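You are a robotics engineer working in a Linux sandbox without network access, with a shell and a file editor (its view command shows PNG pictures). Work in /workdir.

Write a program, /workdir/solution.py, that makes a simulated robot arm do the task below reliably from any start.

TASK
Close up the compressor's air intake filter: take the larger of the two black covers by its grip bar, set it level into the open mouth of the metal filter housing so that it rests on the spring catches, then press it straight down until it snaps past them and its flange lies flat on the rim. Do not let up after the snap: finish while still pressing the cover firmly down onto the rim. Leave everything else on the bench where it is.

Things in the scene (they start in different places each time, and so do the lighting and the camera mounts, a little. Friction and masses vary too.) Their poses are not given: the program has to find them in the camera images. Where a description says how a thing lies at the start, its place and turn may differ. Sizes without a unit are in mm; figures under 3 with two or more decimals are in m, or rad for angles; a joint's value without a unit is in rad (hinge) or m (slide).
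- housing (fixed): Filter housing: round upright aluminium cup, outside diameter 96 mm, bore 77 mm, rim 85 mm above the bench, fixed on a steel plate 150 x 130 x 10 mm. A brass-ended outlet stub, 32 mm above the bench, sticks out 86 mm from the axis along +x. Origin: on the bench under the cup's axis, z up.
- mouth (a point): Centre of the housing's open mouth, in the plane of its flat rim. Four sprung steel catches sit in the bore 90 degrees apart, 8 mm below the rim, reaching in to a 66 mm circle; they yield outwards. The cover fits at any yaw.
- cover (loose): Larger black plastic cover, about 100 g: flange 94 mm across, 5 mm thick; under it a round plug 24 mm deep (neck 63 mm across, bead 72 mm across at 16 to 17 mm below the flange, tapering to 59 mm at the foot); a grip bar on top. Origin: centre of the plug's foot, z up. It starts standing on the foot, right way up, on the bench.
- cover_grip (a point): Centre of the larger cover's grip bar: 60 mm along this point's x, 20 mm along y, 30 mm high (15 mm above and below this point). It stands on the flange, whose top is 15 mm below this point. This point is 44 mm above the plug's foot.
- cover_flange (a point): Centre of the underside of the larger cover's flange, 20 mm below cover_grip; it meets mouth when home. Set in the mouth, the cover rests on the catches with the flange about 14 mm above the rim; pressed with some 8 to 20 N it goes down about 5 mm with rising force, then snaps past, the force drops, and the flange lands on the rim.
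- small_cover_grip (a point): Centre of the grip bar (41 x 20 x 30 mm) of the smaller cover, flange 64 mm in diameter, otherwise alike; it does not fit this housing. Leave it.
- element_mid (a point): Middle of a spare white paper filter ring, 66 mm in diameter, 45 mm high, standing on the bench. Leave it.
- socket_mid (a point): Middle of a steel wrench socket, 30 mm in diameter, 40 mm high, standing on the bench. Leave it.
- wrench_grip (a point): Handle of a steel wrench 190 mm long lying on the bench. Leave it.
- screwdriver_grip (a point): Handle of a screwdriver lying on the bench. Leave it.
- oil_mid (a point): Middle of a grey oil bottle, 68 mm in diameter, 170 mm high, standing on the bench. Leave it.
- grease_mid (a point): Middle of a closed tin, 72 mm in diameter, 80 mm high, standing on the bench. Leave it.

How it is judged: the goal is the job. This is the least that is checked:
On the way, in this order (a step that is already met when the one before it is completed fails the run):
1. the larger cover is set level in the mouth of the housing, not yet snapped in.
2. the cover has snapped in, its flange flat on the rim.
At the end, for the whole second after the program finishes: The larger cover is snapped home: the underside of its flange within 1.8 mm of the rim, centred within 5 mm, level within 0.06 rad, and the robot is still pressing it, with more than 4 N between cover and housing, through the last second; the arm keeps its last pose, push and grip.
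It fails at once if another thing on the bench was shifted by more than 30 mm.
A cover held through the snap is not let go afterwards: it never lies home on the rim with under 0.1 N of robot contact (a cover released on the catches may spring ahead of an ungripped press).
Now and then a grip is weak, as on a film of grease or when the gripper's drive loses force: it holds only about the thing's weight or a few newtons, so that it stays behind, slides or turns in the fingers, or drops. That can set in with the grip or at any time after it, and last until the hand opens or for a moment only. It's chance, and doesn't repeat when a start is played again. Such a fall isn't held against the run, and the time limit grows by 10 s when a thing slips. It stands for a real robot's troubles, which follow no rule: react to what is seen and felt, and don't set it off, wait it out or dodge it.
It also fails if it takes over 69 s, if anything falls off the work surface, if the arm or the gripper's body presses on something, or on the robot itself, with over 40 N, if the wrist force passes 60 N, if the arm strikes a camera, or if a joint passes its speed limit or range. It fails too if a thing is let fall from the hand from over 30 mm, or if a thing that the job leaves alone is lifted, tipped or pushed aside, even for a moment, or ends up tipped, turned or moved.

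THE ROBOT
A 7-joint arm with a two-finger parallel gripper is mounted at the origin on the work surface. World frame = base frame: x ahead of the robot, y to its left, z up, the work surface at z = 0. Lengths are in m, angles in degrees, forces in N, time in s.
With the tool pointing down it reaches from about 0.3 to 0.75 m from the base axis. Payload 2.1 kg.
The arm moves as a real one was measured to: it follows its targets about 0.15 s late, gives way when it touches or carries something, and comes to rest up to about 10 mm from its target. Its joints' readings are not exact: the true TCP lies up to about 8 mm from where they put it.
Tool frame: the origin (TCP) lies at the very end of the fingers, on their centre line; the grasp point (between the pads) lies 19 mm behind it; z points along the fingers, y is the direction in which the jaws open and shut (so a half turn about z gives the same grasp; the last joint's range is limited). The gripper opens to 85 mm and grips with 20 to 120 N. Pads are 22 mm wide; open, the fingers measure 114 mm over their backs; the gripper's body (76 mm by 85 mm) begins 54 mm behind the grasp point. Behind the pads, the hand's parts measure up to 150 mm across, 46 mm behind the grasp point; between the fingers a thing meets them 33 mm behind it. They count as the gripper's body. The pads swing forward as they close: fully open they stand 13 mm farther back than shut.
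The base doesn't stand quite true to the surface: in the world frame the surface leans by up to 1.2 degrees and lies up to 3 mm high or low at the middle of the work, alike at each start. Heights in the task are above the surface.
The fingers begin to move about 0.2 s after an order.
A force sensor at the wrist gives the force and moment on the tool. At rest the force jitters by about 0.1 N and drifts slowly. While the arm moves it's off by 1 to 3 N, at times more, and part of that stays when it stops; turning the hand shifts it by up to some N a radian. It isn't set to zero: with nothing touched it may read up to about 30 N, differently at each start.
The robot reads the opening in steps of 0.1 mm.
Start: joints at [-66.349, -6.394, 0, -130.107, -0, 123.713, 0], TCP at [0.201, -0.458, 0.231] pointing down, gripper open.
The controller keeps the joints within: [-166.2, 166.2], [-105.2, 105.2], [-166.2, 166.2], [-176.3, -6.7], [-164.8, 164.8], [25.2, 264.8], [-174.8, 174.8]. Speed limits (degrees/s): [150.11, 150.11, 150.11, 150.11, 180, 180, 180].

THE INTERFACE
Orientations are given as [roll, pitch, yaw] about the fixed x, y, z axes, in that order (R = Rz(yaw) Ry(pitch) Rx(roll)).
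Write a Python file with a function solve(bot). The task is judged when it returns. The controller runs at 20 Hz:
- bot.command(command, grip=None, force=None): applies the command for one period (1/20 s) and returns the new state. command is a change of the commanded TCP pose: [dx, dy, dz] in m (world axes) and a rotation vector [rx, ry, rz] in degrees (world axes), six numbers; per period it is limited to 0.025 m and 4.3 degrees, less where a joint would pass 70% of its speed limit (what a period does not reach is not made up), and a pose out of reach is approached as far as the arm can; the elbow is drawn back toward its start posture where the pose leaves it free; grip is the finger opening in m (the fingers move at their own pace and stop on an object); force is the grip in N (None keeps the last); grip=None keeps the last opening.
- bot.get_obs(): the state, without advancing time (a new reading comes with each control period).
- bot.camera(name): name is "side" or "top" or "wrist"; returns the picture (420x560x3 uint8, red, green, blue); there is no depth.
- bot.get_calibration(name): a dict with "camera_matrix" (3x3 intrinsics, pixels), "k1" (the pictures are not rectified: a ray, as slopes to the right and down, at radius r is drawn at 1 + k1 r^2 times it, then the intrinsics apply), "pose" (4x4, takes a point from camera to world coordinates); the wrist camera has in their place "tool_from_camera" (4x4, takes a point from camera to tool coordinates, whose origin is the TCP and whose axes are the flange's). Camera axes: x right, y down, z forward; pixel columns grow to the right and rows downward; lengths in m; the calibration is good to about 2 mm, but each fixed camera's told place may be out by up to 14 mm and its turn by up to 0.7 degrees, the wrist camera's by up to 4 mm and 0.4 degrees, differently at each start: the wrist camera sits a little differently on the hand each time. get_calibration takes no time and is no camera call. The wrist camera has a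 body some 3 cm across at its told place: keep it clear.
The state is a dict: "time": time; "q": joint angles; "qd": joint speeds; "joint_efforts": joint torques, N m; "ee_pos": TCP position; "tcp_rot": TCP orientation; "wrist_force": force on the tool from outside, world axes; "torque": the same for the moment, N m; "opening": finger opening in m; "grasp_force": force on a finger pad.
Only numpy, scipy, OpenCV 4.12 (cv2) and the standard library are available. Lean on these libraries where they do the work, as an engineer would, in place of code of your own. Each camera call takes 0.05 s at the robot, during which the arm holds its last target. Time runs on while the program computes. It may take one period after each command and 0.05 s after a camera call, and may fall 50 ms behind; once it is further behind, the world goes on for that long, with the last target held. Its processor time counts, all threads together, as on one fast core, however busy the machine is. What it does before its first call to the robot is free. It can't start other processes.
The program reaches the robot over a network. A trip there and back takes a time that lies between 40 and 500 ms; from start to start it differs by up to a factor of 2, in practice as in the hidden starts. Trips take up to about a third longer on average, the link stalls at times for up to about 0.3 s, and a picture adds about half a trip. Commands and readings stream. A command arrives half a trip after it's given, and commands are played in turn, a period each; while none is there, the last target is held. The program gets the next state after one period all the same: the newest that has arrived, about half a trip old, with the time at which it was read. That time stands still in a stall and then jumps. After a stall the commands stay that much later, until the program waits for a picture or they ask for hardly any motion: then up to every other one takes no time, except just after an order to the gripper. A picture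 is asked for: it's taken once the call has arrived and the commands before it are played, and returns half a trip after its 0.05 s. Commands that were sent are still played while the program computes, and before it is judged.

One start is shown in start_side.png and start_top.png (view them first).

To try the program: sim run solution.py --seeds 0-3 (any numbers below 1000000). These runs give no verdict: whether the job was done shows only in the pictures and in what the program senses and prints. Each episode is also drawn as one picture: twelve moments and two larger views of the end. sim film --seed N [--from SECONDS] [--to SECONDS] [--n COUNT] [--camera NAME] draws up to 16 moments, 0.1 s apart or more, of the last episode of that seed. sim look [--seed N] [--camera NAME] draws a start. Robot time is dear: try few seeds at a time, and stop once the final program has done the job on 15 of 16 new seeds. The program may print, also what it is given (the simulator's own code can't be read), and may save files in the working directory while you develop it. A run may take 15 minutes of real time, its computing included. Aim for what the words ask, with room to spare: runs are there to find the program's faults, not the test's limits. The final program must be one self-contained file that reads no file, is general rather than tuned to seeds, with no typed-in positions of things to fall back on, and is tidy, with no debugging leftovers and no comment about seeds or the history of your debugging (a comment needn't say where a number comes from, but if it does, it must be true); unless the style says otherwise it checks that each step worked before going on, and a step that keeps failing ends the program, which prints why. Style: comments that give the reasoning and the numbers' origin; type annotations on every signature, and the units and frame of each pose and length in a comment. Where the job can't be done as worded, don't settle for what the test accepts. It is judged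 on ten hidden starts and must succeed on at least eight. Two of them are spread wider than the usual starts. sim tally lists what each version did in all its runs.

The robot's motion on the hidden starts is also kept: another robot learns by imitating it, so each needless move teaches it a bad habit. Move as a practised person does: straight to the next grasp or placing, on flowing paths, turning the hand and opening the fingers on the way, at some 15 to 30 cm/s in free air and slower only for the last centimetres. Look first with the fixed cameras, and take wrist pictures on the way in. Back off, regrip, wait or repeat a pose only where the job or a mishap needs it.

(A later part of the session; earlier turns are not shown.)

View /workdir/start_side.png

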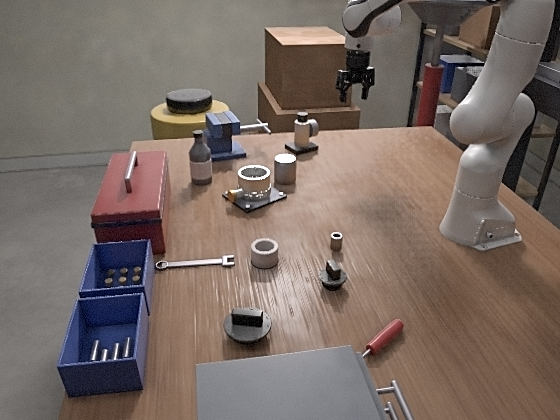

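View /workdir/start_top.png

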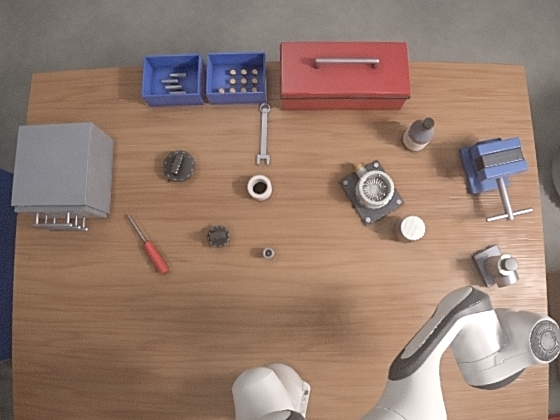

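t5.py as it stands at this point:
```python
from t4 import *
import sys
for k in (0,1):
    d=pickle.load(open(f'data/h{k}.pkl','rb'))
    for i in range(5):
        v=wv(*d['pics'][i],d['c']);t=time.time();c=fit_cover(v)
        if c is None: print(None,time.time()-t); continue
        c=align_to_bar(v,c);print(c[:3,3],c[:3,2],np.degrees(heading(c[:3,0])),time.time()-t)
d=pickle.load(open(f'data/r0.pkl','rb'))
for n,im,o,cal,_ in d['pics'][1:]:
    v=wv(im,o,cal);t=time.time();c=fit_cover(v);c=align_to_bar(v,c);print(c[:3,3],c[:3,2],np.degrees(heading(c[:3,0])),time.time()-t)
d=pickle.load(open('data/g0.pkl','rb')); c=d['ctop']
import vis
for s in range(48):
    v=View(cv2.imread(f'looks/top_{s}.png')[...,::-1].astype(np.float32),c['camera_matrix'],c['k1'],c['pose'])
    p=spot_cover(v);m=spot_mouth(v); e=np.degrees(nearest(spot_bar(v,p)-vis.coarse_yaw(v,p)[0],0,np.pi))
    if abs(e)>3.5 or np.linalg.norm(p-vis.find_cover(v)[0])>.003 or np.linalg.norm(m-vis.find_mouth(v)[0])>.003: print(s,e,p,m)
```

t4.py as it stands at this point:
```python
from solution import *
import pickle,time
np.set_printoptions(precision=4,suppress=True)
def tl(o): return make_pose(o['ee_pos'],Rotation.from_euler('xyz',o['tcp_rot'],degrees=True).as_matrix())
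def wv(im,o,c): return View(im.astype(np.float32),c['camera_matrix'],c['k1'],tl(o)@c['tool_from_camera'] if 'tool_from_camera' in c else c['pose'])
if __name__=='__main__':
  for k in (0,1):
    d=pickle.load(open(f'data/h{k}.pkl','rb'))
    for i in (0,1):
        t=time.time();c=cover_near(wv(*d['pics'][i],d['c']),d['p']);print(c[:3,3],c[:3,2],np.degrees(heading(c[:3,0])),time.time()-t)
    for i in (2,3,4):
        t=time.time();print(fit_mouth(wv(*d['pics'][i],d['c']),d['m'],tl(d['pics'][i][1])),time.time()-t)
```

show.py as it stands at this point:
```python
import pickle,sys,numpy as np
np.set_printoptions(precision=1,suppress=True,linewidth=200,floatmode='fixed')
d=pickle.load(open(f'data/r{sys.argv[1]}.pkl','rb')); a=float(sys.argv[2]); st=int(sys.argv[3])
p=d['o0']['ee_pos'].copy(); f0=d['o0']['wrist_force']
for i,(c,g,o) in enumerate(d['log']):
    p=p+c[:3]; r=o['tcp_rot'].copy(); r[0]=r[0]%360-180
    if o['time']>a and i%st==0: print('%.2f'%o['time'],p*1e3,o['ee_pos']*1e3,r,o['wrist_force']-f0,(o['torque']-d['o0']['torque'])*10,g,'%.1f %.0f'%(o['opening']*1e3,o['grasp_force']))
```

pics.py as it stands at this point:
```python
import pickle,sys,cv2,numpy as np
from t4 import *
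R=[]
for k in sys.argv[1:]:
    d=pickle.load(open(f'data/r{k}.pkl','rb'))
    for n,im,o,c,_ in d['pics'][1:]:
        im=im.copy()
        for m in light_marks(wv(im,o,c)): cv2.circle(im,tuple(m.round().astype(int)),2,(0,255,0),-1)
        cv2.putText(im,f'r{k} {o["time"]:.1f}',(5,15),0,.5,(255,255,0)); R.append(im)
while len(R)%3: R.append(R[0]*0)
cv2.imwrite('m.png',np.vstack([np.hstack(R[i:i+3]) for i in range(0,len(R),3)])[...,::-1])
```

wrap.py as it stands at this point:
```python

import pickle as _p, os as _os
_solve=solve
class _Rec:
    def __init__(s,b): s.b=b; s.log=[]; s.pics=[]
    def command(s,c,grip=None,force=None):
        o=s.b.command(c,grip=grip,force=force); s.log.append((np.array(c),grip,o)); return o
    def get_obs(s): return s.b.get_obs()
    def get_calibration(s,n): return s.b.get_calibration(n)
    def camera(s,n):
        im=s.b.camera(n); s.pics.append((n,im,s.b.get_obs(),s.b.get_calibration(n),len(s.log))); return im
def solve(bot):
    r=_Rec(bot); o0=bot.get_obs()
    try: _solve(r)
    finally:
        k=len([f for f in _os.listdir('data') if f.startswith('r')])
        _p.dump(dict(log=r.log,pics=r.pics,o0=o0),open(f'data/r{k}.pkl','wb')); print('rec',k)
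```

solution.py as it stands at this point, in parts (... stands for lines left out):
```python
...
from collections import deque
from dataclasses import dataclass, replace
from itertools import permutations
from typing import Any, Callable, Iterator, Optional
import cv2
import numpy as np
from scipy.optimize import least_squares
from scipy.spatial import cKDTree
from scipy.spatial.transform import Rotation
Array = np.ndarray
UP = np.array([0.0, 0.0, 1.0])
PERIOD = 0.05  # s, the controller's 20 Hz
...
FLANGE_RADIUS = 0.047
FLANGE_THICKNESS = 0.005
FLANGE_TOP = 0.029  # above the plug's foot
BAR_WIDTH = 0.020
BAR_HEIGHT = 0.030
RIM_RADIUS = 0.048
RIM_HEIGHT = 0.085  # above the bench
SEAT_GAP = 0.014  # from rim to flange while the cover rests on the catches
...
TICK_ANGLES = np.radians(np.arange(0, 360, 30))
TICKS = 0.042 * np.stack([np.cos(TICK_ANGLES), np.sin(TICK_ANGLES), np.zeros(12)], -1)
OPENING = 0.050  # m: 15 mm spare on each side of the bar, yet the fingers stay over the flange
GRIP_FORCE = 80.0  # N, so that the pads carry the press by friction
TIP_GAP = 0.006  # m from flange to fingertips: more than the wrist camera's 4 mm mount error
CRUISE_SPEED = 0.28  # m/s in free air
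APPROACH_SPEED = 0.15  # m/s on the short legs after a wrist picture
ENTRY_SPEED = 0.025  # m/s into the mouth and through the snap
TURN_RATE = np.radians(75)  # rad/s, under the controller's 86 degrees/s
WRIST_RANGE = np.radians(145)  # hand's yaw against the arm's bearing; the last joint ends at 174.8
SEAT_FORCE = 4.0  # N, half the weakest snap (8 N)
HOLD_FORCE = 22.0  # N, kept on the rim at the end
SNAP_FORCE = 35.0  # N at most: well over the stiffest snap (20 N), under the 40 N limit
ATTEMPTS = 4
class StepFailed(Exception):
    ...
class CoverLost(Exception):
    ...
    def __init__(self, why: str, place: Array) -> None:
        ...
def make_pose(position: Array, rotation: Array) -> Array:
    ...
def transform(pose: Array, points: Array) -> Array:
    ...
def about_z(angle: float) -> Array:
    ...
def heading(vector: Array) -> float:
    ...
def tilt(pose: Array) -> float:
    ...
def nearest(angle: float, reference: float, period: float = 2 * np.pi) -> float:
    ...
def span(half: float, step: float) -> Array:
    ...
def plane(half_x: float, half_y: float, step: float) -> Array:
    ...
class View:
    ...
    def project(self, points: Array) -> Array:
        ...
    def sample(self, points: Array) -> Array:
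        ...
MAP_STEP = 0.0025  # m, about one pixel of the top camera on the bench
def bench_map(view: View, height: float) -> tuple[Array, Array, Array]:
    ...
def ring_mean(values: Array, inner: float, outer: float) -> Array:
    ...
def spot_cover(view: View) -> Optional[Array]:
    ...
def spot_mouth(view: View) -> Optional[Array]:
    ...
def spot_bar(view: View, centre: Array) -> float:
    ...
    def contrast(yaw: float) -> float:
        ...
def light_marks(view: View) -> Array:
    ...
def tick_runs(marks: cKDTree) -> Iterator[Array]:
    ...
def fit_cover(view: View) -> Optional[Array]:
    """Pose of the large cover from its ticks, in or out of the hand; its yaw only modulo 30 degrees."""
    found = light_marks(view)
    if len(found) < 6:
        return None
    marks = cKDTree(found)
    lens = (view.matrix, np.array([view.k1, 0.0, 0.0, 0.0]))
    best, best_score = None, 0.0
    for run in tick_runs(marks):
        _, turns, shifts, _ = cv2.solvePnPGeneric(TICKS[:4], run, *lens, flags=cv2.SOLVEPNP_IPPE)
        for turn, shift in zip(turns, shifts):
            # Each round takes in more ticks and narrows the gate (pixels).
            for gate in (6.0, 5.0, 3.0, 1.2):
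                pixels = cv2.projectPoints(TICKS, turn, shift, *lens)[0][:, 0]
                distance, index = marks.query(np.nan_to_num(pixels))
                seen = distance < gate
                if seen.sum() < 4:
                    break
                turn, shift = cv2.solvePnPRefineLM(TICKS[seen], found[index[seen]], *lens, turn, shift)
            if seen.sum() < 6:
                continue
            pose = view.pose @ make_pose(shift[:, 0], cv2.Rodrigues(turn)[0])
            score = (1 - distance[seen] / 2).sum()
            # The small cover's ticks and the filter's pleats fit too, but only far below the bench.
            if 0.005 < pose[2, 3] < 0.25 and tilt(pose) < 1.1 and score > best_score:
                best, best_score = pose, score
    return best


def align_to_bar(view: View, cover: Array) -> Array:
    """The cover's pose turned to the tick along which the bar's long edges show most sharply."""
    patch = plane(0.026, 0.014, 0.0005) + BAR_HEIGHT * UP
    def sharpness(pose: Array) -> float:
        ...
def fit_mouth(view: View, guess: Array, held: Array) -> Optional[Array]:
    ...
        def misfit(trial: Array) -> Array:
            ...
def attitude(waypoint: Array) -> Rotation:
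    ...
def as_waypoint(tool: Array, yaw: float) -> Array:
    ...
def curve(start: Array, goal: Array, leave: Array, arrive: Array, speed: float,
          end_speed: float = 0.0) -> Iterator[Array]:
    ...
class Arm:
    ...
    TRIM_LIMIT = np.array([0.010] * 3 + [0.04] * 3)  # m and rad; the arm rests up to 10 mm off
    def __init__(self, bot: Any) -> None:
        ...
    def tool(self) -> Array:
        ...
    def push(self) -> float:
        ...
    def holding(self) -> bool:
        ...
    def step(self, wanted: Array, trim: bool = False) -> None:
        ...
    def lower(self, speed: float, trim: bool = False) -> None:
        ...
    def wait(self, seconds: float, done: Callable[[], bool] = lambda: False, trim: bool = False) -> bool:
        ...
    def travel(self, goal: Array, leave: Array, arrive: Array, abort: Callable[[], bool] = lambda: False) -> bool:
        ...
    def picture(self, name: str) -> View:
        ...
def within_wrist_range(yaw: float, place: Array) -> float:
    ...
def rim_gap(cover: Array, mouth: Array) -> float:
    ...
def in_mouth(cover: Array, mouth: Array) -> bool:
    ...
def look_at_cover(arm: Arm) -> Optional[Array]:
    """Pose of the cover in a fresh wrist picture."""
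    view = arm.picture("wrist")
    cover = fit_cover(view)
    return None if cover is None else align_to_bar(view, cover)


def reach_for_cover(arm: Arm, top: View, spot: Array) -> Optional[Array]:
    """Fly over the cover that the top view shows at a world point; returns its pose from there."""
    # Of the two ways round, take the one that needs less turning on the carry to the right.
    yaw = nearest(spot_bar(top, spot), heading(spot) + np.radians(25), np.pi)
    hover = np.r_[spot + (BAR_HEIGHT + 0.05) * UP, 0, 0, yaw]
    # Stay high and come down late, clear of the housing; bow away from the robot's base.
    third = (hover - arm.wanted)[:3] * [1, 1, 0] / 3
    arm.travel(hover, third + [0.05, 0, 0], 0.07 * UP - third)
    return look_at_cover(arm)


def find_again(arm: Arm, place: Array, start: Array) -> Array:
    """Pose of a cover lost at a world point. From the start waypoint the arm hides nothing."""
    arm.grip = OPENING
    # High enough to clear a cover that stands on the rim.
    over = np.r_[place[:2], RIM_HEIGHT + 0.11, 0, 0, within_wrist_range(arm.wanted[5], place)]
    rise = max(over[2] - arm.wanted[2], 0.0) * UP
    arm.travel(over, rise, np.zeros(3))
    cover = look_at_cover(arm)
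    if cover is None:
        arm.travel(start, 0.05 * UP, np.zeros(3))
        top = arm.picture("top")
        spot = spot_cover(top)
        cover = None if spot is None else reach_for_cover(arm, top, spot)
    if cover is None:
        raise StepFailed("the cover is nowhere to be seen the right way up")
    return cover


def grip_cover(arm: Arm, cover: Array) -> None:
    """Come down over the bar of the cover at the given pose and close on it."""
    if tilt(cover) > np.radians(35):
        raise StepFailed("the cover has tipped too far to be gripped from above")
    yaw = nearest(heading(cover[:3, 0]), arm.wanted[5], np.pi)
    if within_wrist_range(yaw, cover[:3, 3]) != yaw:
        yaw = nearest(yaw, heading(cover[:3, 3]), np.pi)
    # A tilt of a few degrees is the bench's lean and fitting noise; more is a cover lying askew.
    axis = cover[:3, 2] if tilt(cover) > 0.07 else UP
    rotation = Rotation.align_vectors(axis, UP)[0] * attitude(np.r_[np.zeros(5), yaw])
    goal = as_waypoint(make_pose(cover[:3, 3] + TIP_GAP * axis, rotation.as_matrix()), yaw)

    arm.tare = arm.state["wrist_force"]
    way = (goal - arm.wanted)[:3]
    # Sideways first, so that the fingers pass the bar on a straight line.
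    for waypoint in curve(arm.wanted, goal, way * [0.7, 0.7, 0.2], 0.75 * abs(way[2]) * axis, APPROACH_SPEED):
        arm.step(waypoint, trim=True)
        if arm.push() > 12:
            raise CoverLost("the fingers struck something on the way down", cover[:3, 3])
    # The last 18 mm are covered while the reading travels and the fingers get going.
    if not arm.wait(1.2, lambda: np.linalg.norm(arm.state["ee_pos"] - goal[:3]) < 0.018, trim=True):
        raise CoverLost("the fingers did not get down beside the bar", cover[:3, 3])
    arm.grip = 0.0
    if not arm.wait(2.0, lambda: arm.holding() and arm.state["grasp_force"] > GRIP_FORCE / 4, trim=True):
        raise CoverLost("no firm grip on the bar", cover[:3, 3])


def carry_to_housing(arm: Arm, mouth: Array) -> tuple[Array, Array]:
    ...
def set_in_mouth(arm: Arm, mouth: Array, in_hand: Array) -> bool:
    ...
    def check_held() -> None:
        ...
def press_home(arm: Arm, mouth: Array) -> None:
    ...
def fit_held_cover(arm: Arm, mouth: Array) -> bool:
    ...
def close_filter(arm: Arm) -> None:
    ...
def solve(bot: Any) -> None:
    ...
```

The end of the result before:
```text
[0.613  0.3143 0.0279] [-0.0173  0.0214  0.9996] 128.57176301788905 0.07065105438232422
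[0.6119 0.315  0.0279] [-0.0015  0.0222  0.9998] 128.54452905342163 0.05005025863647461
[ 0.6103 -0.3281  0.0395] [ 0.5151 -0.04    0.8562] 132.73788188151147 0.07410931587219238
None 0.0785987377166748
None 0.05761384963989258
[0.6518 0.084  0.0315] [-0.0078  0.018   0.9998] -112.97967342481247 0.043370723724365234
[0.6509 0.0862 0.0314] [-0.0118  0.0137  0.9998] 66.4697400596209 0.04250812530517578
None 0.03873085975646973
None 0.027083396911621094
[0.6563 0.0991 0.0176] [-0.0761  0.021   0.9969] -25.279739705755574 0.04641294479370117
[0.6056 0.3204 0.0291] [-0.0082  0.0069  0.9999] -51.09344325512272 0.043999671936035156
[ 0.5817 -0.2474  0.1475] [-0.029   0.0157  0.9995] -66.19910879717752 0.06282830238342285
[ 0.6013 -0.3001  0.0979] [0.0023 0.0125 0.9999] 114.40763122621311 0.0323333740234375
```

```bash
cd /workdir; python3 - <<'E'
s=open('solution.py').read()
def rep(a,b):
    global s
    assert s.count(a)==1,a
    s=s.replace(a,b)
rep('''            if seen.sum() < 6:
                continue
            pose = view.pose @ make_pose(shift[:, 0], cv2.Rodrigues(turn)[0])
            score = (1 - distance[seen] / 2).sum()
            # The small cover's ticks and the filter's pleats fit too, but only far below the bench.
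            if 0.005 < pose[2, 3] < 0.25 and tilt(pose) < 1.1 and score > best_score:
                best, best_score = pose, score
''','''            pose = view.pose @ make_pose(shift[:, 0], cv2.Rodrigues(turn)[0])
            # The small cover's ticks fit too, but only as a large cover far below the bench.
            if seen.sum() < 6 or not (0.005 < pose[2, 3] < 0.25 and tilt(pose) < 1.1):
                continue
            # Unlike the pleats in the housing, a tick has black flange inside it and beside it.
            on_tick, inside, beside = view.sample(transform(pose, probes)).mean(-1)
            seen &= np.maximum(inside, beside) < 0.85 * on_tick
            score = (1 - distance[seen] / 2).sum()
            if seen.sum() >= 6 and score > best_score:
                best, best_score = pose, score
''')
rep('''    best, best_score = None, 0.0
''','''    probes = np.stack([TICKS, 0.85 * TICKS, TICKS @ about_z(TICK_ANGLES[1] / 2)])
    best, best_score = None, 0.0
''')
rep('''def reach_for_cover(arm: Arm, top: View, spot: Array) -> Optional[Array]:
    """Fly over the cover that the top view shows at a world point; returns its pose from there."""
''','''def reach_for_cover(arm: Arm, top: View, spot: Array) -> Optional[Array]:
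    """Fly over the cover that the top view shows at a world point; returns its pose seen from there."""
''')
rep('''    arm.grip = OPENING
    # High enough''','''    arm.grip = OPENING
    if arm.holding():
        arm.wait(1.5, lambda: arm.state["opening"] > BAR_WIDTH + 0.008)
    # High enough''')
rep('''    cover = look_at_cover(arm)
    if cover is None:
        arm.travel(start''','''    cover = look_at_cover(arm)
    if cover is not None and np.linalg.norm(cover[:2, 3] - over[:2]) > 0.06:
        # So far off centre it may be half hidden by the fingers: look again on the way to it.
        hover = np.r_[cover[:2, 3], max(cover[2, 3] + 0.08, RIM_HEIGHT + 0.04), over[3:]]
        arm.travel(hover, (hover - over)[:3] * [0.5, 0.5, 0], np.zeros(3))
        cover = look_at_cover(arm)
    if cover is None:
        arm.travel(start''')
rep('''    arm.grip = 0.0
    if not arm.wait(2.0, lambda: arm.holding() and arm.state["grasp_force"] > GRIP_FORCE / 4, trim=True):
        raise CoverLost("no firm grip on the bar", cover[:3, 3])
''','''    for _ in range(2):
        arm.grip = 0.0
        if not arm.wait(2.0, arm.holding, trim=True):
            break
        if arm.wait(0.5, lambda: arm.holding() and arm.state["grasp_force"] > GRIP_FORCE / 4):
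            return
        print("The grip is weak.")
        arm.grip = BAR_WIDTH + 0.015
        arm.wait(1.5, lambda: arm.state["opening"] > BAR_WIDTH + 0.008)
    raise CoverLost("no firm grip on the bar", cover[:3, 3])
''')
open('solution.py','w').write(s)
E
python3 t5.py
cat > ana.py <<'E'
from t4 import *
import sys
np.set_printoptions(precision=1,suppress=True)
for k in sys.argv[1:]:
    d=pickle.load(open(f'data/r{k}.pkl','rb')); print('--- r',k); m=None
    for n,im,o,cal,i in d['pics']:
        v=wv(im,o,cal)
        if n=='top':
            if m is None: m=spot_mouth(v); sp=spot_cover(v); first=True
            continue
        c=fit_cover(v)
        if c is None: print(' %.1f none'%o['time']); continue
        if first: m[:2]+=(c[:3,3]-sp)[:2]; first=False
        h=np.linalg.inv(tl(o))@c; s=' %.1f tilt %.1f'%(o['time'],np.degrees(tilt(c)))
        if o['opening']>.03: print(s,'cover',c[:3,3]*1e3,'vs top',(c[:3,3]-sp)*1e3,'yaw err %.1f'%nearest(np.degrees(heading(align_to_bar(v,c)[:3,0]))-o['tcp_rot'][2],0,180))
        elif np.linalg.norm((c[:3,3]-m)[:2])>.02:
            mm=fit_mouth(v,m,c); print(s,'inhand',h[:3,3]*1e3,'%.1f'%(180-np.degrees(tilt(h))),'mouth',None if mm is None else (mm*1e3,(mm-m)*1e3)); m=m if mm is None else mm; i0=i; f0=o['wrist_force']; ih=h
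        else:
            print(s,'inhand',h[:3,3]*1e3,'%.1f'%(180-np.degrees(tilt(h))),'END off',(c[:3,3]-m-.005*UP)*1e3,'F',o['wrist_force']-f0)
            L=[x[2] for x in d['log'][i0:i]]; G=np.array([rim_gap(tl(x)@ih,m) for x in L])*1e3; F=np.array([(x['wrist_force']-f0)[2] for x in L]); T=np.array([np.degrees(tilt(tl(x)@ih)) for x in L]); G-=G[-1]
            on=(G<16)&(G>9); print('   on catches %.2fs, <5N %.2fs, tilt max %.1f, snap %.1f N, rim-edge force %.1f, min after %.1f'%(on.sum()*.05,(on&(F<5)).sum()*.05,T[on].max(),F[on].max(),F[G>16].max(),F[G<9].min()))
E
cat solution.py wrap.py > dev.py; sim run dev.py --seeds 1-4; python3 ana.py 1 2 3 4
```

```text
[0.613  0.3143 0.0279] [-0.0173  0.0214  0.9996] 128.57176301788905 0.06973814964294434
[0.6119 0.315  0.0279] [-0.0015  0.0222  0.9998] 128.54452905342163 0.04766082763671875
None 0.0676107406616211
None 0.07935786247253418
None 0.060990333557128906
[0.6518 0.084  0.0315] [-0.0078  0.018   0.9998] -112.97967342481247 0.0396115779876709
[0.6509 0.0862 0.0314] [-0.0118  0.0137  0.9998] 66.4697400596209 0.03926706314086914
None 0.03919076919555664
None 0.028020620346069336
[0.6563 0.0991 0.0176] [-0.0761  0.021   0.9969] -25.279739705755574 0.04608631134033203
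[0.6056 0.3204 0.0291] [-0.0082  0.0069  0.9999] -51.09344325512272 0.04791975021362305
[ 0.5817 -0.2474  0.1475] [-0.029   0.0157  0.9995] -66.19910879717752 0.061939239501953125
[ 0.6013 -0.3001  0.0979] [0.0023 0.0125 0.9999] 114.40763122621311 0.03529524803161621
seed 1: ran (15.57 s, 0.28 s of it while the program computed)
  peaks (forces smoothed over 0.04 s; joint_speed as a share of its limit): {'wrist_N': 21.44, 'joint_speed': 0.41}
  printed:
    The cover is home and pressed with 23 N.
    rec 4
seed 2: ran (15.08 s, 0.32 s of it while the program computed)
  peaks (forces smoothed over 0.04 s; joint_speed as a share of its limit): {'wrist_N': 30.22, 'joint_speed': 0.28}
  printed:
    The cover is home and pressed with 26 N.
    rec 3
seed 3: ran (16.28 s, 0.27 s of it while the program computed)
  peaks (forces smoothed over 0.04 s; joint_speed as a share of its limit): {'wrist_N': 23.9, 'joint_speed': 0.28}
  printed:
    The cover is home and pressed with 25 N.
    rec 1
seed 4: ran (14.09 s, 0.22 s of it while the program computed)
  peaks (forces smoothed over 0.04 s; joint_speed as a share of its limit): {'wrist_N': 21.37, 'joint_speed': 0.24}
  printed:
    The cover is home and pressed with 22 N.
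    rec 2
seed 1 drawn, picture: /workdir/pics/film_9_1.png
seed 2 drawn, picture: /workdir/pics/film_9_2.png
seed 3 drawn, picture: /workdir/pics/film_9_3.png
seed 4 drawn, picture: /workdir/pics/film_9_4.png
4 run
--- r 1
 4.9 tilt 1.4 cover [613.8 301.9  29.3] vs top [ 8.8 11.9  0.3] yaw err -0.5
 10.2 tilt 1.7 inhand [2.2 0.4 4.6] 1.1 mouth (array([ 579.6, -193.7,   90.6]), array([-6.7, -3.1,  5.6]))
 14.8 tilt 1.0 inhand [1.4 0.2 4.2] 2.1 END off [ 0.1 -0.3  1.7] F [-2.3  1.1 24.5]
   on catches 1.00s, <5N 0.35s, tilt max 1.3, snap 11.6 N, rim-edge force 3.0, min after 2.0
--- r 2
 4.0 tilt 0.7 cover [429.6 170.6  26.3] vs top [14.6  0.6 -2.7] yaw err 0.2
 8.4 tilt 2.3 inhand [-0.5  0.1  5.3] 1.0 mouth (array([ 561.4, -127.7,   85.3]), array([ 1.8, -3.3,  0.3]))
 12.7 tilt 1.1 inhand [-0.7  0.2  5.2] 1.7 END off [1.9 0.7 1.3] F [-4.4  1.  21.6]
   on catches 0.95s, <5N 0.35s, tilt max 1.4, snap 13.2 N, rim-edge force 1.1, min after 0.4
--- r 3
 4.4 tilt 1.2 cover [665.4 165.5  28.6] vs top [-9.6 -2.  -0.4] yaw err 2.6
 9.3 tilt 1.7 inhand [ 3.7 -0.5  4. ] 1.0 mouth (array([ 462.8, -293.9,   91.6]), array([-2.7,  0.6,  6.6]))
 13.7 tilt 1.1 inhand [ 3.7 -0.9  3.7] 1.5 END off [0.8 1.5 0.5] F [-3.9  2.7 26.3]
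   on catches 1.30s, <5N 0.50s, tilt max 1.1, snap 19.6 N, rim-edge force 1.5, min after 1.7
--- r 4
 4.7 tilt 1.7 cover [582.4 228.2  28.8] vs top [ 24.9 -24.3  -0.2] yaw err 2.2
 9.3 tilt 1.6 inhand [-1.6  2.7  4.8] 1.5 mouth (array([568.1, -47.2,  86. ]), array([-4.3,  4.6,  1. ]))
 14.1 tilt 1.4 inhand [-2.   2.7  4.5] 0.5 END off [-1.3  0.2  4.3] F [ 0.4  1.  22.6]
   on catches 0.85s, <5N 0.25s, tilt max 2.5, snap 11.9 N, rim-edge force 5.8, min after 1.7
```

```bash
cd /workdir; python3 show.py 4 9.0 2; python3 pics.py 1 2 3 4
```

View /workdir/m.png

```text
9.48 [606.4 -13.7 160.2] [610.7 -17.0 154.7] [-0.7  0.2 47.6] [-0.2  2.8 -1.0] [-0.7  1.2 -0.9] 0.0 18.6 79
9.58 [604.7 -14.4 160.7] [610.7 -16.9 154.7] [-0.7  0.2 47.6] [-0.2  2.8 -0.9] [-0.7  1.1 -0.7] 0.0 18.6 79
9.68 [600.3 -17.2 161.2] [610.7 -16.9 154.7] [-0.7  0.2 47.6] [-0.2  2.8 -1.0] [-0.6  1.2 -0.8] 0.0 18.6 79
9.78 [592.7 -22.6 161.1] [610.7 -16.9 154.7] [-0.7  0.2 47.6] [-0.1  2.7 -1.0] [-0.7  1.2 -0.7] 0.0 18.6 79
9.88 [582.6 -29.9 158.9] [610.7 -16.9 154.7] [-0.7  0.2 47.6] [-0.1  2.7 -0.9] [-0.6  1.2 -0.7] 0.0 18.6 79
9.96 [572.6 -37.1 152.7] [610.7 -16.7 154.7] [-0.7  0.2 47.6] [-0.3  2.7 -1.0] [-0.8  1.3 -0.8] 0.0 18.6 79
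10.07 [566.4 -41.3 143.1] [610.4 -17.0 154.8] [-0.6  0.1 47.7] [ 0.4  3.0 -1.0] [-0.5  0.9 -0.8] 0.0 18.6 79
10.18 [564.1 -42.7 134.9] [607.8 -19.9 154.7] [-0.5  0.2 47.7] [ 0.6  3.4 -0.3] [-0.4  0.5 -0.7] 0.0 18.6 79
10.28 [563.1 -43.0 130.5] [601.0 -25.4 153.8] [-0.2  0.5 47.8] [ 1.3  2.4 -0.5] [-0.4  0.4 -0.7] 0.0 18.6 79
10.38 [562.4 -43.0 128.3] [590.7 -32.6 151.8] [ 0.3  0.9 47.8] [ 0.7  2.5 -0.4] [-0.8  0.3 -0.8] 0.0 18.6 79
10.42 [561.8 -43.1 125.9] [584.9 -36.1 150.2] [ 0.6  1.1 47.8] [-0.3  2.3 -0.8] [-1.1  0.5 -0.7] 0.0 18.6 79
10.57 [561.2 -43.3 123.3] [566.7 -45.3 139.3] [ 1.6  1.6 47.8] [-0.8  1.9 -1.3] [-1.8  1.2 -0.6] 0.0 18.6 79
10.68 [561.4 -43.1 120.8] [561.3 -45.7 130.6] [ 1.6  1.6 48.0] [-0.8  2.1 -1.5] [-0.8  0.9 -0.8] 0.0 18.6 79
10.78 [562.0 -42.9 118.3] [559.3 -45.2 126.5] [ 1.6  1.4 48.0] [-0.3  3.4 -1.6] [-0.7  0.7 -0.9] 0.0 18.6 79
10.88 [562.6 -42.8 115.8] [559.3 -45.0 125.2] [ 1.5  1.2 48.1] [-0.1  2.9 -0.9] [-0.7  0.5 -0.7] 0.0 18.6 79
10.98 [563.2 -42.7 113.3] [559.2 -44.6 123.9] [ 1.4  1.1 48.1] [ 0.1  2.4 -0.6] [-1.1  0.5 -0.7] 0.0 18.6 79
11.07 [563.5 -42.7 110.8] [559.5 -44.4 122.7] [ 1.2  0.9 48.1] [-0.0  2.9  3.3] [-0.4  1.4 -0.9] 0.0 18.6 80
11.16 [563.5 -42.7 109.1] [560.2 -44.4 122.4] [ 1.0  0.7 48.1] [0.5 2.4 0.3] [-1.3 -0.7 -0.7] 0.0 18.6 79
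11.23 [563.5 -42.7 108.3] [561.0 -44.3 121.7] [ 0.8  0.5 48.1] [1.5 2.8 1.6] [-0.6 -3.2 -0.9] 0.0 18.6 79
11.35 [563.5 -42.7 107.4] [562.2 -44.2 120.3] [ 0.4  0.1 48.1] [2.0 3.3 2.5] [ 0.1 -4.0 -0.8] 0.0 18.6 80
11.46 [563.5 -42.7 106.6] [563.3 -44.0 119.3] [ 0.1 -0.2 48.1] [2.3 3.3 3.4] [ 1.3 -4.8 -0.9] 0.0 18.6 80
11.53 [563.5 -42.7 105.8] [564.0 -43.9 118.5] [-0.0 -0.4 48.1] [2.6 3.5 4.4] [ 2.3 -5.6 -0.9] 0.0 18.6 80
11.63 [563.5 -42.7 104.9] [565.1 -43.8 117.6] [-0.1 -0.6 48.0] [2.8 3.3 4.2] [ 1.7 -6.7 -1.1] 0.0 18.6 80
11.78 [563.5 -42.7 104.1] [565.7 -43.7 113.9] [-0.2 -0.7 48.1] [3.0 4.3 5.9] [ 2.8 -5.3 -0.8] 0.0 18.6 80
11.88 [563.5 -42.7 101.6] [565.9 -43.6 113.5] [-0.2 -0.7 48.1] [2.9 4.1 3.2] [ 3.3 -7.6 -0.7] 0.0 18.6 80
11.97 [563.5 -42.7  99.1] [565.9 -43.6 113.5] [-0.2 -0.7 48.1] [2.8 3.9 3.8] [ 3.0 -7.1 -0.7] 0.0 18.6 80
12.06 [563.5 -42.7  96.6] [565.9 -43.5 113.4] [-0.2 -0.7 48.1] [2.7 4.0 4.4] [ 2.9 -6.5 -0.7] 0.0 18.6 80
12.17 [563.5 -42.7  94.1] [565.9 -43.5 113.4] [-0.2 -0.7 48.1] [2.6 4.0 5.1] [ 2.9 -6.0 -0.8] 0.0 18.6 80
12.27 [563.5 -42.7  91.6] [565.9 -43.5 113.3] [-0.2 -0.7 48.1] [2.4 4.1 6.9] [ 3.2 -4.7 -0.8] 0.0 18.6 80
12.37 [563.5 -42.7  89.1] [566.0 -43.4 113.0] [-0.2 -0.8 48.1] [2.4 4.1 8.3] [ 3.5 -4.7 -0.8] 0.0 18.6 81
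12.48 [563.5 -42.7  86.6] [566.4 -42.9 110.9] [-0.3 -0.9 48.1] [ 2.3  4.4 10.8] [ 5.0 -7.4 -0.5] 0.0 18.6 81
12.56 [563.5 -42.7  84.1] [565.6 -43.0 107.8] [-0.2 -0.8 48.0] [2.8 2.5 4.0] [-0.1 -7.6 -1.6] 0.0 18.6 80
12.68 [563.5 -42.7  81.6] [566.0 -43.7 100.3] [-0.2 -0.9 48.0] [ 0.3  4.5 17.6] [-3.4  6.2 -1.5] 0.0 18.6 82
12.75 [563.5 -42.7  81.0] [566.2 -43.9 100.5] [-0.3 -0.9 48.0] [-0.1  3.6 10.9] [-0.6  3.3 -1.5] 0.0 18.6 81
12.88 [563.5 -42.7  79.6] [566.2 -43.9 100.5] [-0.3 -0.9 48.0] [ 0.8  3.4 10.9] [-3.0  1.7 -1.1] 0.0 18.6 81
12.97 [563.5 -42.7  78.4] [566.1 -43.9 100.4] [-0.3 -0.9 48.0] [ 1.7  3.4 11.7] [-3.2 -0.8 -0.9] 0.0 18.6 81
13.08 [563.5 -42.7  77.2] [566.0 -43.9 100.2] [-0.2 -0.9 48.0] [ 1.4  3.7 14.2] [-3.4  0.9 -1.0] 0.0 18.6 81
13.18 [563.5 -42.7  76.4] [566.0 -43.8 100.1] [-0.2 -0.9 48.0] [ 1.2  3.6 15.0] [-3.5  1.5 -1.1] 0.0 18.6 81
13.28 [563.5 -42.7  75.7] [566.0 -43.8 100.1] [-0.2 -0.9 48.0] [ 1.1  3.8 16.2] [-4.0  2.3 -1.3] 0.0 18.6 81
13.38 [563.5 -42.7  75.1] [566.0 -43.8 100.0] [-0.3 -0.9 48.0] [ 0.9  3.8 17.4] [-4.1  3.3 -1.4] 0.0 18.6 82
13.47 [563.5 -42.7  74.7] [566.0 -43.7 100.0] [-0.3 -0.9 48.0] [ 0.6  3.7 18.6] [-4.4  4.1 -1.4] 0.0 18.6 82
13.55 [563.5 -42.7  74.4] [566.0 -43.7  99.9] [-0.3 -0.9 48.0] [ 0.6  3.8 19.2] [-4.7  4.6 -1.4] 0.0 18.6 82
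```

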